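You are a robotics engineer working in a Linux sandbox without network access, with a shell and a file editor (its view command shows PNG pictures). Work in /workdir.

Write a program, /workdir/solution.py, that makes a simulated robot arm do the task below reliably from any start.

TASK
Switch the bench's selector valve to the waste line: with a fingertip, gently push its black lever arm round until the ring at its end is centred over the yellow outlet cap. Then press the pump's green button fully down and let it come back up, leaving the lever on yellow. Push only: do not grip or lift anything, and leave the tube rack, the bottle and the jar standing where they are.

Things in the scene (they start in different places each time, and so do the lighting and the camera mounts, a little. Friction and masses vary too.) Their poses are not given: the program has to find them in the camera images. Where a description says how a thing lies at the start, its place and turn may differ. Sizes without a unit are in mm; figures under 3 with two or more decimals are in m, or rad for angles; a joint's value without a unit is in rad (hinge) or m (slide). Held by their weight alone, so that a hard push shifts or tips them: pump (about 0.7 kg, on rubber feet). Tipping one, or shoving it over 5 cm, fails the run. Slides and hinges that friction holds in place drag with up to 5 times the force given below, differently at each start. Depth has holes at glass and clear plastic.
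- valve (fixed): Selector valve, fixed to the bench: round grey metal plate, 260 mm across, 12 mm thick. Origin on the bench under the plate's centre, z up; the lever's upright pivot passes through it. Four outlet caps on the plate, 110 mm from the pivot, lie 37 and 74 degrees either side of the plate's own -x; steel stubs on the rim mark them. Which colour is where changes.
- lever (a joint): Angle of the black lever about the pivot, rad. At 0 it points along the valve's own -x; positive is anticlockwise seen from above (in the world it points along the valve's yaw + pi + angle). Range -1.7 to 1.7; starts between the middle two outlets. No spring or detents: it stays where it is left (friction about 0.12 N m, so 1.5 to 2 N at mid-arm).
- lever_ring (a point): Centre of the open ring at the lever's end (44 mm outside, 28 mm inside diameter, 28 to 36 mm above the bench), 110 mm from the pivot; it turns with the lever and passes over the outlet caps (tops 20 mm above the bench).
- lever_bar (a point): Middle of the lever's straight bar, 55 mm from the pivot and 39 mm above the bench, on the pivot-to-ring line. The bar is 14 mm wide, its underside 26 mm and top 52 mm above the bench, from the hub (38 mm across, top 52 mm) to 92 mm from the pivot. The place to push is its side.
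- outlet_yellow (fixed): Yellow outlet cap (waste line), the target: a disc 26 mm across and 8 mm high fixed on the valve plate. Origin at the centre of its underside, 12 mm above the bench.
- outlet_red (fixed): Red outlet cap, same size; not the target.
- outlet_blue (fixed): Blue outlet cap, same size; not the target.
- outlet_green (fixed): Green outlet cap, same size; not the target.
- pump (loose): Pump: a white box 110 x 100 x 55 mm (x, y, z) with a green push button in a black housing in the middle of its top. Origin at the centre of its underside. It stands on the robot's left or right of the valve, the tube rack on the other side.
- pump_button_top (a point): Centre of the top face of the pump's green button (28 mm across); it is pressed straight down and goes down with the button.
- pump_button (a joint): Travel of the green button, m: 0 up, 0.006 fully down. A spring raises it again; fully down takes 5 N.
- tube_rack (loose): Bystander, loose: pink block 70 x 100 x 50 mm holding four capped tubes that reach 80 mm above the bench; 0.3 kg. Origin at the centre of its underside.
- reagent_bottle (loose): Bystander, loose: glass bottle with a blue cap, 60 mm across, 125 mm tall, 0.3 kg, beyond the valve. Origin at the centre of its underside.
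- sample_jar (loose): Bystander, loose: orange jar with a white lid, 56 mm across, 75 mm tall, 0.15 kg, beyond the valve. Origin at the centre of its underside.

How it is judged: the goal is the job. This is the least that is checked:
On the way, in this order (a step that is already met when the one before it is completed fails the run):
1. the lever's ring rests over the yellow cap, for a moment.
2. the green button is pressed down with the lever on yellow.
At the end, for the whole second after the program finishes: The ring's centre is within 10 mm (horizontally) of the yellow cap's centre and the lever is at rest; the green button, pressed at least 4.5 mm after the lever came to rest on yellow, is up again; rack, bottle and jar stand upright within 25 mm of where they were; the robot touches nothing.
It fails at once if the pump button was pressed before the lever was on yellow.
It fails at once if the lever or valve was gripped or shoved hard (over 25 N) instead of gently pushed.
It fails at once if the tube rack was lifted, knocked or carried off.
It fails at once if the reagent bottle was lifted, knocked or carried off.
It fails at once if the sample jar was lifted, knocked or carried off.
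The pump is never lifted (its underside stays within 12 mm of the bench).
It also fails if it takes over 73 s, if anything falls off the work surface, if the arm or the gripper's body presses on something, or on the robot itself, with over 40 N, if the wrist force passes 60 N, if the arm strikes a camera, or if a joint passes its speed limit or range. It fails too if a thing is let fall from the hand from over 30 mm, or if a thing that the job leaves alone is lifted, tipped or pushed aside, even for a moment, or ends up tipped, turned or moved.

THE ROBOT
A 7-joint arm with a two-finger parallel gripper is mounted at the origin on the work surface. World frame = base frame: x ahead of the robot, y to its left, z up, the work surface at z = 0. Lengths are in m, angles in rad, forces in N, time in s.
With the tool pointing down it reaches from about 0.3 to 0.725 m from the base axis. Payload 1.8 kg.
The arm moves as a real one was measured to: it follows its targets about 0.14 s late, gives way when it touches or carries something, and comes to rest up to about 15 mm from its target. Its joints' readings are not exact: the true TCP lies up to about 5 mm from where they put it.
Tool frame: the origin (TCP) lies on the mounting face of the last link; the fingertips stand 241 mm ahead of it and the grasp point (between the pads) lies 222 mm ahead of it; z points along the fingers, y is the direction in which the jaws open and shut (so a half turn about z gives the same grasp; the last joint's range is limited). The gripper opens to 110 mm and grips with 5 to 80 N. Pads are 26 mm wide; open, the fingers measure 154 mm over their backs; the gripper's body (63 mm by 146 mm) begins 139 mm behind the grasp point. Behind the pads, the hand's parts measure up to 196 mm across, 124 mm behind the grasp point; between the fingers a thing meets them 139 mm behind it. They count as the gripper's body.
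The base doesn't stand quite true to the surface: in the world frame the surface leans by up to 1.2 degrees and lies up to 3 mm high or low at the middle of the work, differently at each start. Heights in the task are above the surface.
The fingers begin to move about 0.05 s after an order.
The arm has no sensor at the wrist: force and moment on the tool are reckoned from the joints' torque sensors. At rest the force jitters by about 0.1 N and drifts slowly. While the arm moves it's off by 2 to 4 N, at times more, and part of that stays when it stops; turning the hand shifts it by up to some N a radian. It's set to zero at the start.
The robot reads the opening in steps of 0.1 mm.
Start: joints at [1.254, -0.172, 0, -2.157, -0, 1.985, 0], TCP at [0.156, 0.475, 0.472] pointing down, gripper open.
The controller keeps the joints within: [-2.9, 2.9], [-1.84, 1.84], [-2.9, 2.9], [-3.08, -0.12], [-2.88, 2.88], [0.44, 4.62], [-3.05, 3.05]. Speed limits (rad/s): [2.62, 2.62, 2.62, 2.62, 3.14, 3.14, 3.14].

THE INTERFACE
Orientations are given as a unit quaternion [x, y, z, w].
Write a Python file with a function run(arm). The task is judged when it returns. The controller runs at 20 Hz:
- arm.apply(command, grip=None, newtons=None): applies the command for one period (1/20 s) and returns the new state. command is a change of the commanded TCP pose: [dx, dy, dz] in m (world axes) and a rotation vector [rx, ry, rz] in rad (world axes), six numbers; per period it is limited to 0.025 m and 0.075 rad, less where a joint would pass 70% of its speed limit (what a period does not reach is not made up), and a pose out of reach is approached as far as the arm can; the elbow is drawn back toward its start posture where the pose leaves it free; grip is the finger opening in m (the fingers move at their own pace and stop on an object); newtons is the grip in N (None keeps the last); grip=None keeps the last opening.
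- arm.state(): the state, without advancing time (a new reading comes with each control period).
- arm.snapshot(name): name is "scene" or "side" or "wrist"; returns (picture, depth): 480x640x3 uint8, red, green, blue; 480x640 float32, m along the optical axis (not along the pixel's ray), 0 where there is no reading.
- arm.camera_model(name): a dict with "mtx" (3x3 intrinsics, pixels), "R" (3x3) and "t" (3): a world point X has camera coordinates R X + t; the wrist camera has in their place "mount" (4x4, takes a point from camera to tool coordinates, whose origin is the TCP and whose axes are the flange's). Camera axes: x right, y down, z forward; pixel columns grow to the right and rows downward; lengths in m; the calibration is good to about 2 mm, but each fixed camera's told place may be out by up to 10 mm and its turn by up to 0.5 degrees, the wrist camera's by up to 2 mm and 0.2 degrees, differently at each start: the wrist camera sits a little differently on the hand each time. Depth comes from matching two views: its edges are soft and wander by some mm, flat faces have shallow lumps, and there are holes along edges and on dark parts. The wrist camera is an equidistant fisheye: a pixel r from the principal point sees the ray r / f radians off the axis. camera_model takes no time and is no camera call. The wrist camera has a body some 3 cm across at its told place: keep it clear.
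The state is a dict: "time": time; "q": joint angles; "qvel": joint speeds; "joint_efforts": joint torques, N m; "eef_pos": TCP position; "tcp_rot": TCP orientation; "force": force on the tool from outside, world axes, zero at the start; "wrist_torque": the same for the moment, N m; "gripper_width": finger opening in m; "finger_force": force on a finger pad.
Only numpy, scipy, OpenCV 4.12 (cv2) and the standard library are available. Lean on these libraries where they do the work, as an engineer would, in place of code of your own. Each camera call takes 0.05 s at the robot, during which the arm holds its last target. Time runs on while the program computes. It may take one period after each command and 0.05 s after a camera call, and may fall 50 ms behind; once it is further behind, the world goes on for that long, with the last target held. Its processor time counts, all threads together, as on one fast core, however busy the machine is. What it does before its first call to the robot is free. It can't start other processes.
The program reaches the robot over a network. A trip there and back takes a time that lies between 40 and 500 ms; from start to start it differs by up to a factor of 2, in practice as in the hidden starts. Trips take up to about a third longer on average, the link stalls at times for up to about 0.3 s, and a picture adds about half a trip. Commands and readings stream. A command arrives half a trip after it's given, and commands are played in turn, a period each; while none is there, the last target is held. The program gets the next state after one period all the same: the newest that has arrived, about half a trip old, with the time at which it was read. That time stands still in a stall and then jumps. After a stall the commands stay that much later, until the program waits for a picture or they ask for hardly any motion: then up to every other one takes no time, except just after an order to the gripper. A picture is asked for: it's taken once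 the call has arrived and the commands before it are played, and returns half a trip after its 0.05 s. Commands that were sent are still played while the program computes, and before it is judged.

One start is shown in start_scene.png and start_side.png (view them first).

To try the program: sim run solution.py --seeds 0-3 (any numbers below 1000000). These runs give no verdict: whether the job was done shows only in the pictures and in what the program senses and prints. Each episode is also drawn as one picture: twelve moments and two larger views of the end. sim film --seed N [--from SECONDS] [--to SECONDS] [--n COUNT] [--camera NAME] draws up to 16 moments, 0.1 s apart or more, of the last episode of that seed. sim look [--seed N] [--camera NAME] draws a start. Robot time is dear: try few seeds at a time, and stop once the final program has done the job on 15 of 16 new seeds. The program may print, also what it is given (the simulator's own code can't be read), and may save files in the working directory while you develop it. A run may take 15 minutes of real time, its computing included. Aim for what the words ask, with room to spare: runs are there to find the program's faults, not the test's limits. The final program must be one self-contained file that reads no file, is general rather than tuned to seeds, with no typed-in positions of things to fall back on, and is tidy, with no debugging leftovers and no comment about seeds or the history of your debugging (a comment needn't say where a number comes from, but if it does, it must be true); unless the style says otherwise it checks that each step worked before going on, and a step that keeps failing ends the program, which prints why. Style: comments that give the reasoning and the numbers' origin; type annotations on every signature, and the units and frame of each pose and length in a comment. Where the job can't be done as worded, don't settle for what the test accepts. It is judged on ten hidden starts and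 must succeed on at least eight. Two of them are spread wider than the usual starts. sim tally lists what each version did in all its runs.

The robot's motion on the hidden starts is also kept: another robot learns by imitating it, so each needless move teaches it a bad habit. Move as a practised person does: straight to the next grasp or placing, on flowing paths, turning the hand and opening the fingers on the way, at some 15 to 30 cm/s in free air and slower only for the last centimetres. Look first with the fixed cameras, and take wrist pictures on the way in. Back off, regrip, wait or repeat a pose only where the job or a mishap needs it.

View /workdir/start_scene.png

View /workdir/start_side.png

```bash
cd /workdir; ls -la; sim --help; sim run --help; sim look --help; nproc; python3 -V
```

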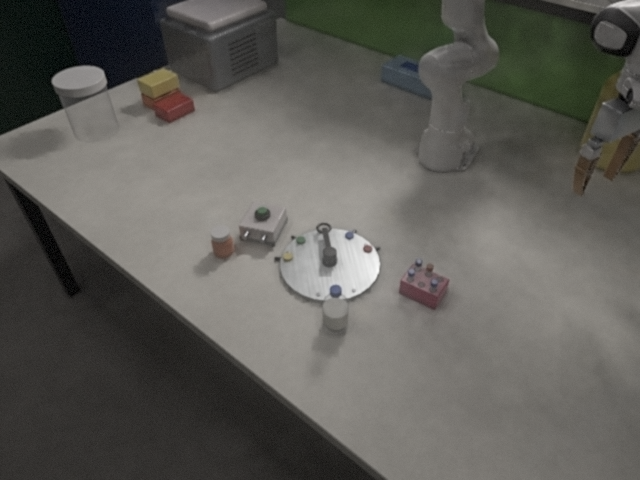

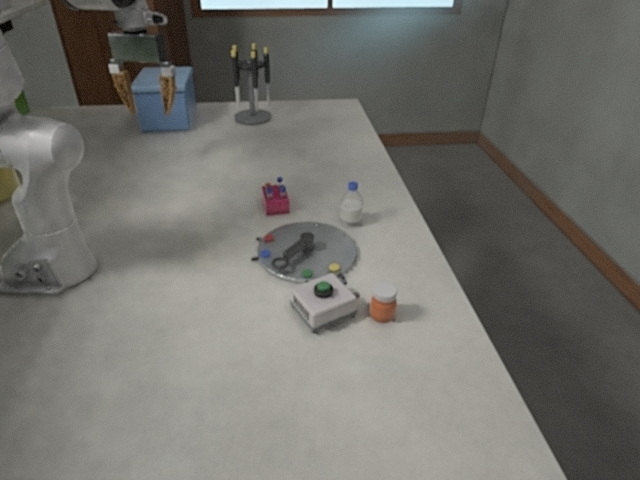

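```text
total 760
drwxr-xr-x  3 agent agent   4096 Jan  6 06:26 .
drwxr-xr-x 23 root  root    4096 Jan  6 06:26 ..
drwxr-xr-x  2 agent agent   4096 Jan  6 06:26 pics
-rw-r--r--  1 agent agent 372088 Jan  1  1970 start_scene.png
-rw-r--r--  1 agent agent 391344 Jan  1  1970 start_side.png
usage: sim [-h] {run,look,film,tally} ...

positional arguments:
  {run,look,film,tally}

options:
  -h, --help            show this help message and exit
usage: sim run [-h] [--seeds SEEDS] [--film] program

positional arguments:
  program

options:
  -h, --help     show this help message and exit
  --seeds SEEDS
  --film
usage: sim look [-h] [--seed SEED] [--camera CAMERA]

options:
  -h, --help       show this help message and exit
  --seed SEED
  --camera CAMERA
4
Python 3.13.15
```

```bash
cd /workdir; mkdir -p data; cat > probe.py <<'E'
import numpy as np, pickle, time
from scipy.spatial.transform import Rotation as Ro
def run(arm):
    D={'models':{n:arm.camera_model(n) for n in('scene','side','wrist')},'shots':[],'log':[]}
    s=arm.state(); print(s); print(D['models'])
    def shot(n):
        im,d=arm.snapshot(n); D['shots'].append((n,im,d,arm.state())); print(n,arm.state()['time'])
    for n in('scene','side','wrist'): shot(n)
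    p=np.array(s['eef_pos']); R=Ro.from_quat(s['tcp_rot']); print(R.as_matrix())
    def go(p1,R1,T,grip=None):
        nonlocal p,R
        n=int(T*20); dv=(R1*R.inv()).as_rotvec(); dp=np.array(p1)-p; u0=0
        for i in range(1,n+1):
            x=i/n;u=x**3*(10-15*x+6*x*x)
            st=arm.apply(np.r_[dp,dv]*(u-u0),grip=grip);u0=u;D['log'].append((p+dp*u,st))
        p=np.array(p1);R=R1
        for i in range(14): D['log'].append((p,arm.apply(np.zeros(6))))
        st=arm.state();print(st['time'],st['eef_pos']-p,st['force'],st['q'])
    R0=R
    go([.42,.15,.45],Ro.from_rotvec([0,0,-.6])*R0,2.5,0.0); shot('wrist')
    go([.48,0,.40],Ro.from_rotvec([0,0,-1.254])*R0,2); shot('wrist');shot('scene');shot('side')
    pickle.dump(D,open('data/probe_%d.pkl'%int(time.time()*10%1e7),'wb'))
E
sim run probe.py --seeds 0-1; ls data pics
```

```text
seed 0: ran (8.41 s)
  peaks (forces smoothed over 0.04 s; joint_speed as a share of its limit): {'wrist_N': 0.95, 'joint_speed': 0.16}
  printed:
    {'time': 0.0, 'q': array([ 1.25399702e+00, -1.71019739e-01, -1.28977158e-03, -2.15620951e+00,
           -5.88155194e-08,  1.98517458e+00,  5.76220353e-06]), 'qvel': array([-1.60585085e-03, -1.24737315e-03, -1.68997206e-03, -2.17213174e-04,
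            7.81994080e-04,  2.74472450e-03, -2.03456560e-05]), 'joint_efforts': array([  0.04092825, -27.4029278 ,  -0.05586794,  25.04619256,
             0.7100672 ,   2.61333723,  -0.03794369]), 'eef_pos': array([0.15646857, 0.47513072, 0.47233465]), 'tcp_rot': array([ 8.10166535e-01,  5.86199772e-01, -7.05327566e-05, -8.44000449e-05]), 'force': array([0., 0., 0.]), 'wrist_torque': array([-0.00160423, -0.00103768, -0.00241302]), 'finger_force': 0.0, 'gripper_width': 0.110466}
    {'scene': {'mtx': array([[522.11269452,   0.        , 329.33752488],
           [  0.        , 522.11269452, 238.25389636],
           [  0.        ,   0.        ,   1.        ]]), 'R': array([[-0.66950247,  0.74254732,  0.01974647],
           [ 0.51684464,  0.48476628, -0.70560135],
           [-0.53351482, -0.46219599, -0.70833382]]), 't': array([ 0.38615517, -0.25648418,  1.71085199])}, 'side': {'mtx': array([[468.69584686,   0.        , 312.62513683],
           [  0.        , 468.69584686, 235.97604488],
           [  0.        ,   0.        ,   1.        ]]), 'R': array([[ 0.99653235, -0.08314294,  0.00324499],
           [-0.04130716, -0.52819933, -0.84811508],
           [ 0.07222878,  0.84504007, -0.52980211]]), 't': array([-0.60507208,  0.08456636,  1.14300974])}, 'wrist': {'mtx': array([[385.56594577,   0.        , 321.41683258],
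           [  0.        , 385.56594577, 234.97409054],
           [  0.        ,   0.        ,   1.        ]]), 'mount': array([[-3.89308562e-04, -9.69416142e-01, -2.45422476e-01,
             8.17570123e-02],
           [ 9.99999887e-01, -3.10731510e-04, -3.58892866e-04,
            -1.87773042e-02],
           [ 2.71656041e-04, -2.45422588e-01,  9.69416154e-01,
             2.05784829e-02],
           [ 0.00000000e+00,  0.00000000e+00,  0.00000000e+00,
             1.00000000e+00]])}}
    scene 0.1333
    side 0.2667
    wrist 0.4667
    [[ 3.12739644e-01  9.49838865e-01 -2.13237132e-04]
     [ 9.49838889e-01 -3.12739640e-01  5.40636122e-05]
     [-1.53359839e-05 -2.19448756e-04 -9.99999976e-01]]
    3.6667 [-0.00641009 -0.00063145 -0.00195371] [ 1.5995863  -0.26423458 -1.29093447] [ 0.6397891  -0.35135913 -0.27052582 -2.38523975 -0.11308756  2.04081274
     -0.21072655]
    wrist 3.8583
    6.5583 [-0.00615418  0.00071448 -0.00123227] [ 6.12650983 -6.04625667 -1.5165487 ] [ 0.20704531 -0.18468117 -0.19950709 -2.36241589 -0.05382931  2.17787773
      0.02210175]
    wrist 6.7417
    scene 6.8917
    side 7.0667
seed 1: ran (8.27 s)
  peaks (forces smoothed over 0.04 s; joint_speed as a share of its limit): {'wrist_N': 0.96, 'joint_speed': 0.16}
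  printed:
    {'time': 0.0, 'q': array([ 1.25400055e+00, -1.71013371e-01, -1.28958365e-03, -2.15621143e+00,
            7.28544416e-07,  1.98519123e+00, -1.59917479e-06]), 'qvel': array([-0.00147568, -0.00043678,  0.00182477,  0.00163858,  0.00121136,
            0.00140781,  0.00084709]), 'joint_efforts': array([ -0.2846833 , -26.90259022,  -0.43592331,  25.15920417,
             0.70148594,   2.66628479,  -0.03853639]), 'eef_pos': array([0.15646748, 0.47513351, 0.47233202]), 'tcp_rot': array([ 8.10163385e-01,  5.86204126e-01, -6.73420003e-05, -8.71288324e-05]), 'force': array([0., 0., 0.]), 'wrist_torque': array([ 0.00238119, -0.00544806,  0.00161186]), 'finger_force': 0.0, 'gripper_width': 0.110466}
    {'scene': {'mtx': array([[522.11269452,   0.        , 329.33752488],
           [  0.        , 522.11269452, 238.25389636],
           [  0.        ,   0.        ,   1.        ]]), 'R': array([[-0.65239279,  0.7576851 ,  0.01723194],
           [ 0.51509254,  0.45996147, -0.72326698],
           [-0.55593465, -0.46297812, -0.69035348]]), 't': array([ 0.37709178, -0.27387144,  1.68529733])}, 'side': {'mtx': array([[468.69584686,   0.        , 312.62513683],
           [  0.        , 468.69584686, 235.97604488],
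           [  0.        ,   0.        ,   1.        ]]), 'R': array([[ 0.99373727, -0.10373177, -0.0415447 ],
           [-0.09197286, -0.54814811, -0.83130899],
           [ 0.06346051,  0.82992371, -0.55425571]]), 't': array([-0.60085892,  0.11437286,  1.1441872 ])}, 'wrist': {'mtx': array([[385.56594577,   0.        , 321.41683258],
           [  0.        , 385.56594577, 234.97409054],
           [  0.        ,   0.        ,   1.        ]]), 'mount': array([[-3.89308562e-04, -9.69416142e-01, -2.45422476e-01,
             8.17571329e-02],
           [ 9.99999887e-01, -3.10731510e-04, -3.58892866e-04,
            -1.87784665e-02],
           [ 2.71656041e-04, -2.45422588e-01,  9.69416154e-01,
             2.05803018e-02],
           [ 0.00000000e+00,  0.00000000e+00,  0.00000000e+00,
             1.00000000e+00]])}}
    scene 0.1167
    side 0.2583
    wrist 0.425
    [[ 3.12729436e-01  9.49842226e-01 -2.11266608e-04]
     [ 9.49842250e-01 -3.12729430e-01  6.22248627e-05]
     [-6.96548380e-06 -2.20129496e-04 -9.99999976e-01]]
    3.6167 [-0.00640624 -0.00064671 -0.00195225] [-2.52491001  2.75774695 -0.51289122] [ 0.63893383 -0.35128549 -0.26976575 -2.38524287 -0.11281348  2.04082244
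     -0.21099048]
    wrist 3.7833
    6.4833 [-0.00615186  0.00070753 -0.00122167] [-8.29338641  1.76666799 -0.44086204] [ 0.20648857 -0.18467117 -0.19897657 -2.36240191 -0.0537351   2.17787289
      0.02209922]
    wrist 6.6417
    scene 6.7917
    side 6.9417
seed 0 drawn, picture: /workdir/pics/film_2_0.png
seed 1 drawn, picture: /workdir/pics/film_2_1.png
2 run
data:
probe_2168225.pkl
probe_2168228.pkl

pics:
film_2_0.png
film_2_1.png
```

```bash
cd /workdir; cat > v.py <<'E'
import pickle,glob,cv2,numpy as np
for k,f in enumerate(sorted(glob.glob('data/probe*'))):
    D=pickle.load(open(f,'rb'))
    rows=[]
    for i in (0,1,3,4):
        n,im,d,s=D['shots'][i]
        lo,hi=(0.1,0.6) if n=='wrist' else (.8,1.8)
        dd=cv2.applyColorMap(np.clip((d-lo)/(hi-lo)*255,0,255).astype('u1'),cv2.COLORMAP_TURBO);dd[d==0]=0
        rows.append(np.vstack([im[...,::-1],dd]))
    cv2.imwrite(f'pics/a{k}.png',np.hstack(rows[2:]));cv2.imwrite(f'pics/b{k}.png',np.hstack(rows[:2]))
E
python3 v.py
```

View /workdir/pics/a0.png

View /workdir/pics/b1.png

View /workdir/pics/film_2_1.png

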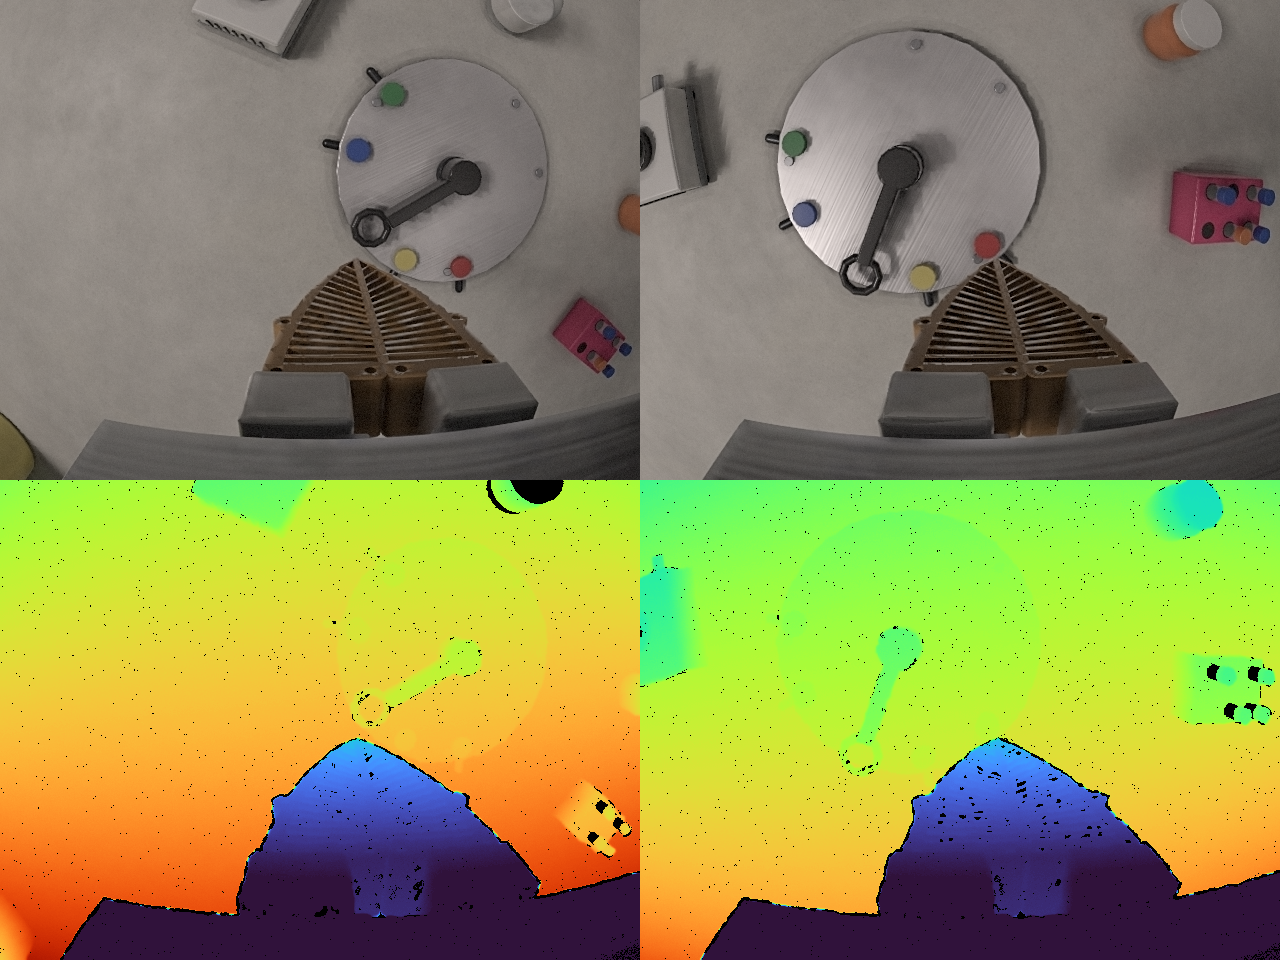

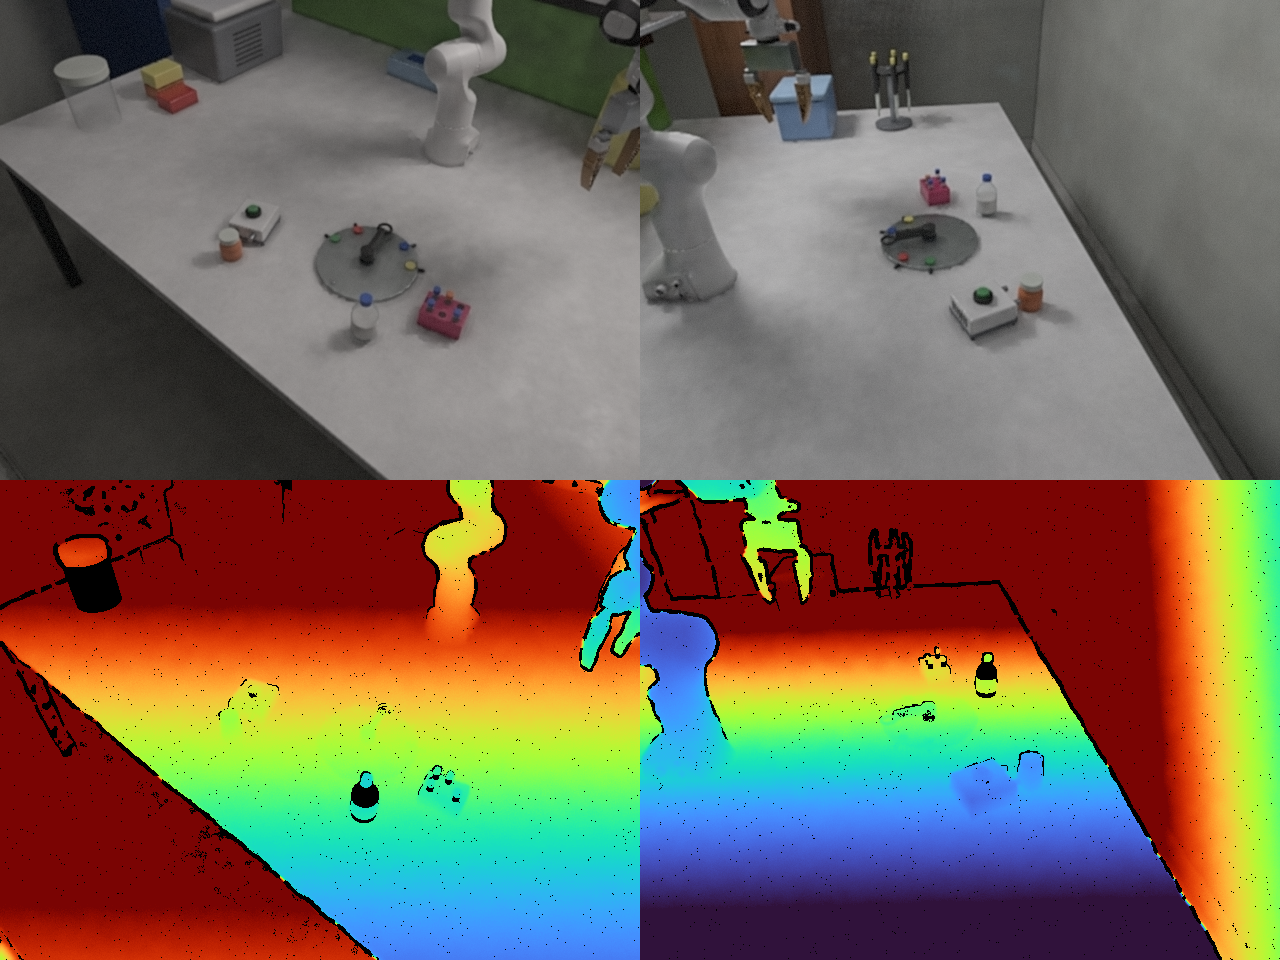

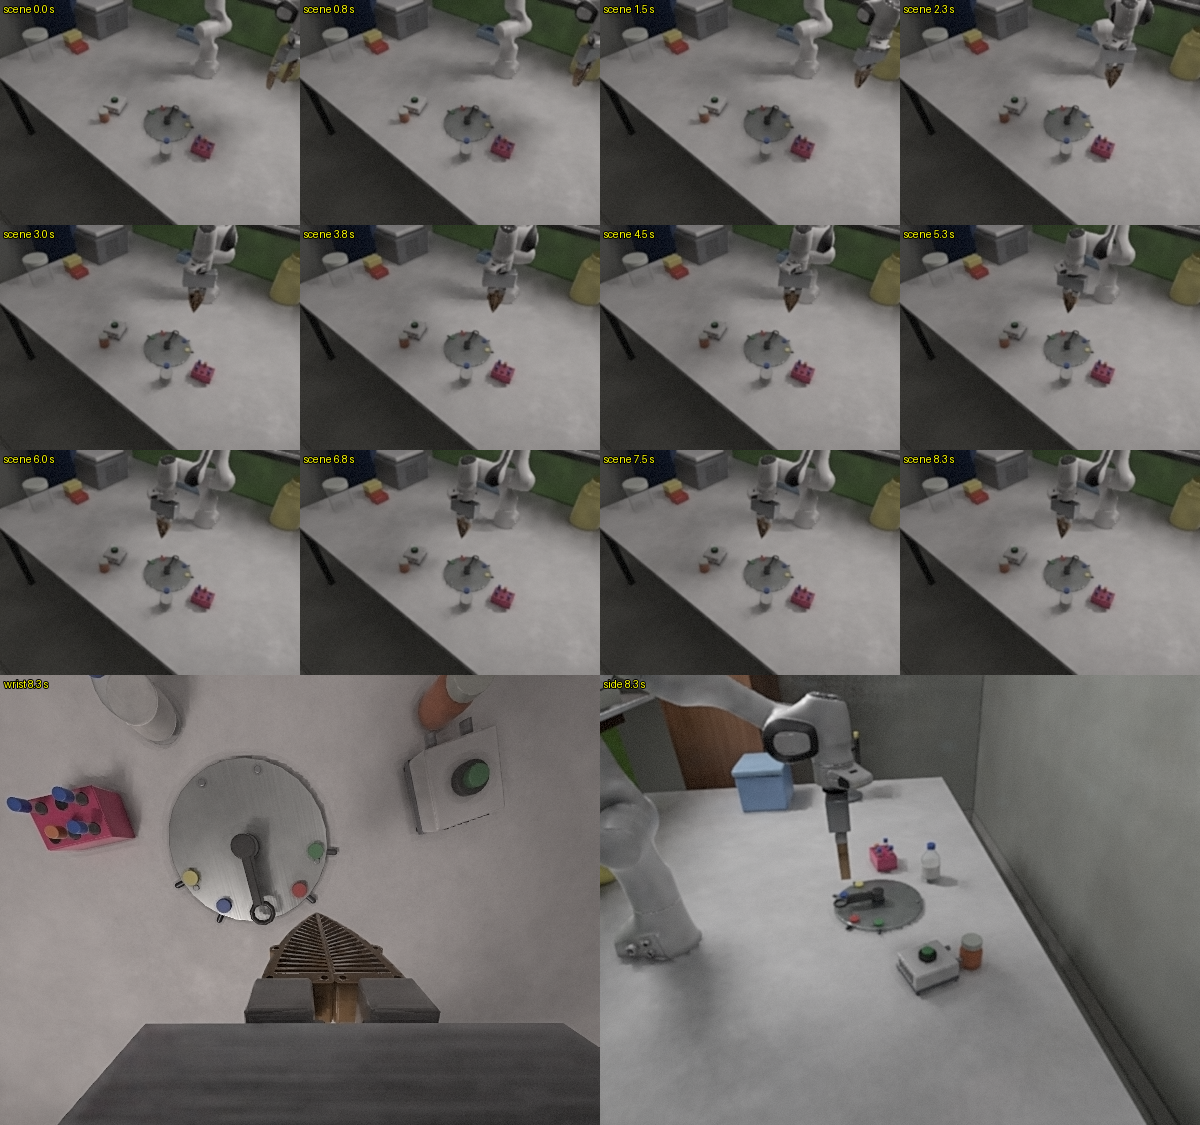

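```bash
cd /workdir; cat > an.py <<'E'
import pickle,glob,cv2,numpy as np
from scipy.spatial.transform import Rotation as Ro
np.set_printoptions(precision=4,suppress=True,linewidth=160)
def rays(m,fish):
    K=m['mtx'];u,v=np.meshgrid(np.arange(640),np.arange(480));x=(u-K[0,2])/K[0,0];y=(v-K[1,2])/K[1,1]
    if fish:
        r=np.hypot(x,y);k=np.tan(r)/r;x=x*k;y=y*k
    return np.dstack([x,y,np.ones_like(x)])
def cloud(D,i,tool=False):
    n,im,d,s=D['shots'][i];m=D['models'][n]
    P=rays(m,n=='wrist')*d[...,None]
    if n=='wrist':
        P=P@m['mount'][:3,:3].T+m['mount'][:3,3]
        if not tool:P=P@Ro.from_quat(s['tcp_rot']).as_matrix().T+s['eef_pos']
    else:P=(P-m['t'])@m['R']
    return P,im,d>0
if __name__=='__main__':
  for k,f in enumerate(sorted(glob.glob('data/probe*'))):
    D=pickle.load(open(f,'rb'))
    P,im,ok=cloud(D,4,True)
    Q=P[ok&(abs(P[...,0])<.04)&(abs(P[...,1])<.06)&(P[...,2]<.26)]
    for z in np.arange(.17,.25,.005):
        q=Q[(Q[:,2]>z)&(Q[:,2]<z+.005)]
        if len(q):print(round(z,3),len(q),np.percentile(q[:,0],[5,50,95]),np.percentile(q[:,1],[0,100]))
    out=[]
    for i in(0,1,4):
        P,im,ok=cloud(D,i)
        m=ok&(P[...,0]>.3)&(P[...,0]<.8)&(abs(P[...,1])<.4)&(abs(P[...,2])<.04)
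        Q=P[m];A=np.c_[Q[:,:2]-[.55,0],np.ones(len(Q))];w=np.ones(len(Q),bool)
        for t in(.01,.006,.004,.003,.003):
            c=np.linalg.lstsq(A[w],Q[w,2],rcond=None)[0];w=abs(A@c-Q[:,2])<t
        print(i,c,np.std((A@c-Q[:,2])[w]),w.mean())
        H=P[...,2]-(P[...,0]-.55)*c[0]-P[...,1]*c[1]-c[2]
        dd=cv2.applyColorMap(np.clip((H+.01)/.09*255,0,255).astype('u1'),cv2.COLORMAP_TURBO);dd[~ok]=0
        a=np.vstack([im[...,::-1],dd]) if i==4 else np.vstack([cv2.resize(x[150:390,180:500],None,fx=2,fy=2) for x in(im[...,::-1],dd)])
        out.append(a)
        hsv=cv2.cvtColor(im,cv2.COLOR_RGB2HSV)
        g=(hsv[...,0]>45)&(hsv[...,0]<85)&(hsv[...,1]>70)&ok&(H>.05)&(H<.1)&(P[...,0]>.3)
        if g.any():print('button',g.sum(),np.median(P[g],0),np.percentile(H[g],[10,50,90]))
    cv2.imwrite(f'pics/h{k}.png',np.hstack(out))
  for p,s in D['log'][::3]:
    R=Ro.from_quat(s['tcp_rot']).as_matrix()
    print(round(s['time'],3),p,s['eef_pos']-p,R[:2,2]*.241,s['force'],s['gripper_width'])
E
python3 an.py
```

View /workdir/pics/h1.png

```text
0.17 653 [0.0099 0.0111 0.012 ] [-0.0426  0.0486]
0.175 596 [0.01   0.0112 0.0121] [-0.0414  0.0547]
0.18 508 [0.0095 0.0112 0.0119] [-0.0424  0.0579]
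0.185 418 [0.0099 0.0111 0.0119] [-0.0423  0.0577]
0.19 378 [0.0094 0.0109 0.012 ] [-0.0431  0.0459]
0.195 325 [0.0091 0.0107 0.0119] [-0.0406  0.0581]
0.2 279 [0.0093 0.0107 0.0118] [-0.0333  0.0408]
0.205 286 [0.0087 0.0105 0.0117] [-0.0358  0.0486]
0.21 214 [0.0082 0.0108 0.012 ] [-0.0327  0.0428]
0.215 182 [0.0089 0.0109 0.0121] [-0.038   0.0515]
0.22 137 [0.0023 0.0105 0.0121] [-0.0365  0.0447]
0.225 96 [0.008  0.0108 0.0119] [-0.0296  0.0183]
0.23 75 [0.0013 0.0104 0.0118] [-0.0396  0.0407]
0.235 40 [-0.0026  0.0098  0.0114] [-0.0209  0.0345]
0.24 15 [-0.0239  0.0072  0.0094] [-0.0415  0.0199]
0.245 9 [-0.0034  0.0059  0.009 ] [-0.0204  0.0224]
0 [-0.0067  0.0174  0.0075] 0.001593691745982683 0.6034280731394936
1 [-0.0087  0.0157  0.0019] 0.0014353597362483288 0.7555075379380572
button 1688 [1.2428 2.3812 0.1094] [0.0548 0.0758 0.0955]
4 [0.0061 0.0211 0.0048] 0.0008193638165218521 0.7025176562220421
0.17 686 [0.0102 0.0113 0.0123] [-0.0462  0.0497]
0.175 575 [0.01   0.0115 0.0123] [-0.055   0.0535]
0.18 512 [0.0098 0.0114 0.0123] [-0.06    0.0508]
0.185 452 [0.0091 0.0113 0.0124] [-0.0587  0.0527]
0.19 375 [0.0094 0.0111 0.0122] [-0.0429  0.0548]
0.195 335 [0.0092 0.011  0.0122] [-0.0589  0.0422]
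0.2 289 [0.0091 0.011  0.0122] [-0.0347  0.0568]
0.205 286 [0.0088 0.0108 0.012 ] [-0.0467  0.0431]
0.21 239 [0.0085 0.0111 0.0122] [-0.0459  0.0429]
0.215 184 [0.0089 0.0112 0.0123] [-0.0324  0.0438]
0.22 149 [0.0091 0.011  0.0123] [-0.0346  0.0229]
0.225 101 [0.0061 0.0114 0.012 ] [-0.0474  0.0333]
0.23 78 [0.0064 0.0109 0.012 ] [-0.0349  0.0213]
0.235 34 [0.0063 0.0108 0.0119] [-0.0149  0.0149]
0.24 13 [0.0038 0.0099 0.0113] [-0.0101  0.0252]
0.245 7 [-0.0219  0.0062  0.0087] [-0.0522  0.021 ]
0 [-0.0154  0.0034 -0.0094] 0.0015804733775465578 0.5880695643265118
button 24 [ 0.6563 -0.2032  0.0619] [0.0687 0.0736 0.0776]
1 [-0.0218 -0.0018 -0.004 ] 0.0014217968221891617 0.763382202523014
button 108 [ 0.6476 -0.219   0.0678] [0.0678 0.0736 0.0784]
4 [-0.0104  0.0072  0.0029] 0.0008130306633495456 0.7106051147485478
button 175 [ 0.6465 -0.2068  0.0777] [0.0743 0.0773 0.0782]
0.467 [0.1565 0.4751 0.4723] [-0.  0.  0.] [-0.  0.] [-0.1156  0.2182  0.0685] 0.110466
0.617 [0.1577 0.4737 0.4722] [-0.0012  0.0015  0.0001] [-0.0001  0.    ] [-0.0297  0.0239  0.0447] 0.090576
0.767 [0.1623 0.468  0.4718] [-0.0052  0.007   0.0005] [-0.0001  0.    ] [-0.9858  0.7652 -0.7006] 0.0306
0.917 [0.1717 0.4563 0.471 ] [-0.0115  0.0172  0.0005] [-0.0005 -0.0003] [-1.3763  3.5455  1.4802] 0.001428
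1.067 [0.1866 0.438  0.4698] [-0.0187  0.0314 -0.0013] [-0.0015 -0.0016] [-0.7981  1.3963 -0.1562] 0.000408
1.217 [0.2067 0.4132 0.4681] [-0.0246  0.0452 -0.0032] [-0.0031 -0.003 ] [-1.0829  2.7153  1.6775] 0.000408
1.367 [0.2312 0.383  0.466 ] [-0.029   0.055  -0.0028] [-0.0039 -0.0038] [-1.5939  2.9822  1.5729] 0.000408
1.517 [0.2589 0.3488 0.4637] [-0.0317  0.0605 -0.0011] [-0.0041 -0.0041] [-0.87    1.6636  0.3032] 0.000408
1.667 [0.2882 0.3126 0.4612] [-0.0335  0.0626  0.0004] [-0.0043 -0.0041] [-1.3312  1.4329 -1.3603] 0.000408
1.817 [0.3176 0.2763 0.4587] [-0.0345  0.0623  0.0011] [-0.0045 -0.0039] [-3.3601  0.8733  0.6047] 0.000408
1.967 [0.3453 0.2422 0.4563] [-0.0328  0.0582  0.0011] [-0.0046 -0.0032] [-1.5962  3.7692  0.5265] 0.000408
2.117 [0.3698 0.2119 0.4543] [-0.0291  0.0511  0.0006] [-0.0047 -0.0023] [-2.3733 -0.795  -0.121 ] 0.000408
2.267 [0.3899 0.1872 0.4526] [-0.0245  0.0418  0.0004] [-0.0045 -0.001 ] [-2.5631  0.5506 -0.4592] 0.000408
2.417 [0.4047 0.1688 0.4513] [-0.0209  0.0304  0.001 ] [-0.0038  0.0009] [-3.0262  0.4076  1.4526] 0.000408
2.567 [0.4142 0.1572 0.4505] [-0.0178  0.0188  0.0014] [-0.003   0.0028] [-1.7853 -0.0343 -0.4527] 0.000408
2.717 [0.4188 0.1515 0.4501] [-0.0142  0.009   0.0004] [-0.0021  0.0034] [-3.2175  2.0267 -1.2003] 0.000408
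2.867 [0.42 0.15 0.45] [-0.0099  0.0019 -0.0014] [-0.0017  0.003 ] [-3.3528  0.4674  0.801 ] 0.000408
3.017 [0.42 0.15 0.45] [-0.0068 -0.0015 -0.0024] [-0.0015  0.002 ] [-3.5559  0.7463  1.2735] 0.000408
3.167 [0.42 0.15 0.45] [-0.0061 -0.0012 -0.0025] [-0.0009  0.0005] [-3.5474  1.8335  0.1743] 0.000408
3.317 [0.42 0.15 0.45] [-0.0064 -0.0005 -0.0023] [-0.0003 -0.0009] [-4.1011  1.6371  0.6354] 0.000408
3.467 [0.42 0.15 0.45] [-0.0065 -0.0004 -0.0021] [ 0.0002 -0.0019] [-4.0208  1.7964  0.8331] 0.000408
3.617 [0.42 0.15 0.45] [-0.0064 -0.0006 -0.002 ] [ 0.0003 -0.0021] [-2.5249  2.7577 -0.5129] 0.000408
3.933 [0.4202 0.1494 0.4498] [-0.0065 -0.0002 -0.0019] [ 0.0003 -0.0025] [-3.0662  3.3355 -0.6227] 0.000408
4.083 [0.4216 0.146  0.4487] [-0.0078  0.0031 -0.0008] [ 0.0003 -0.0024] [-3.5516  4.0101 -1.6943] 0.000408
4.233 [0.4247 0.1382 0.4461] [-0.0099  0.009   0.0015] [ 0.0003 -0.0024] [-3.4337  1.6386 -1.2786] 0.000408
4.383 [0.4298 0.1255 0.4418] [-0.012   0.0157  0.0044] [ 0.0003 -0.0022] [-5.2821  3.101  -1.23  ] 0.000408
4.533 [0.4365 0.1087 0.4362] [-0.0134  0.0214  0.0074] [ 0.0001 -0.0019] [-4.3799  1.9261 -0.5224] 0.000408
4.683 [0.4444 0.089  0.4297] [-0.0143  0.0259  0.0099] [ 0.0002 -0.0021] [-5.3037  1.5753 -0.5171] 0.000408
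4.842 [0.4528 0.068  0.4227] [-0.0144  0.0281  0.0109] [ 0.0003 -0.0025] [-3.3485  1.053   1.8709] 0.000408
4.983 [0.461  0.0476 0.4159] [-0.015   0.0294  0.011 ] [ 0.0002 -0.0027] [-5.8004 -0.0899  1.5017] 0.000408
5.133 [0.4681 0.0297 0.4099] [-0.0148  0.0263  0.0092] [ 0.0001 -0.0025] [-4.0803  1.6711  1.0856] 0.000408
5.283 [0.4738 0.0155 0.4052] [-0.0144  0.021   0.0062] [-0.     -0.0023] [-5.5284  1.5097 -0.3147] 0.000408
5.433 [0.4776 0.0061 0.402 ] [-0.0132  0.0148  0.0032] [-0.0003 -0.0021] [-7.3013 -0.1181  0.0801] 0.000408
5.583 [0.4795 0.0013 0.4004] [-0.0107  0.0083  0.0009] [-0.0005 -0.002 ] [-7.484   0.7631  0.8137] 0.000408
5.733 [0.48 0.   0.4 ] [-0.008   0.0025 -0.0009] [-0.0007 -0.0018] [-6.7329  2.3483  1.9656] 0.000408
5.892 [0.48 0.   0.4 ] [-0.0064 -0.0004 -0.0019] [-0.0009 -0.0017] [-7.3075  1.8486  0.1859] 0.000408
6.033 [0.48 0.   0.4 ] [-0.0061 -0.0002 -0.0018] [-0.0009 -0.0017] [-8.0182  1.6255  0.8239] 0.000408
6.183 [0.48 0.   0.4 ] [-0.0061  0.0006 -0.0016] [-0.0008 -0.0017] [-8.1348  1.3835 -0.0729] 0.000408
6.333 [0.48 0.   0.4 ] [-0.0061  0.0008 -0.0014] [-0.0007 -0.0018] [-9.0152  2.0811 -0.1427] 0.000408
6.483 [0.48 0.   0.4 ] [-0.0062  0.0007 -0.0012] [-0.0006 -0.0019] [-8.2934  1.7667 -0.4409] 0.000408
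```

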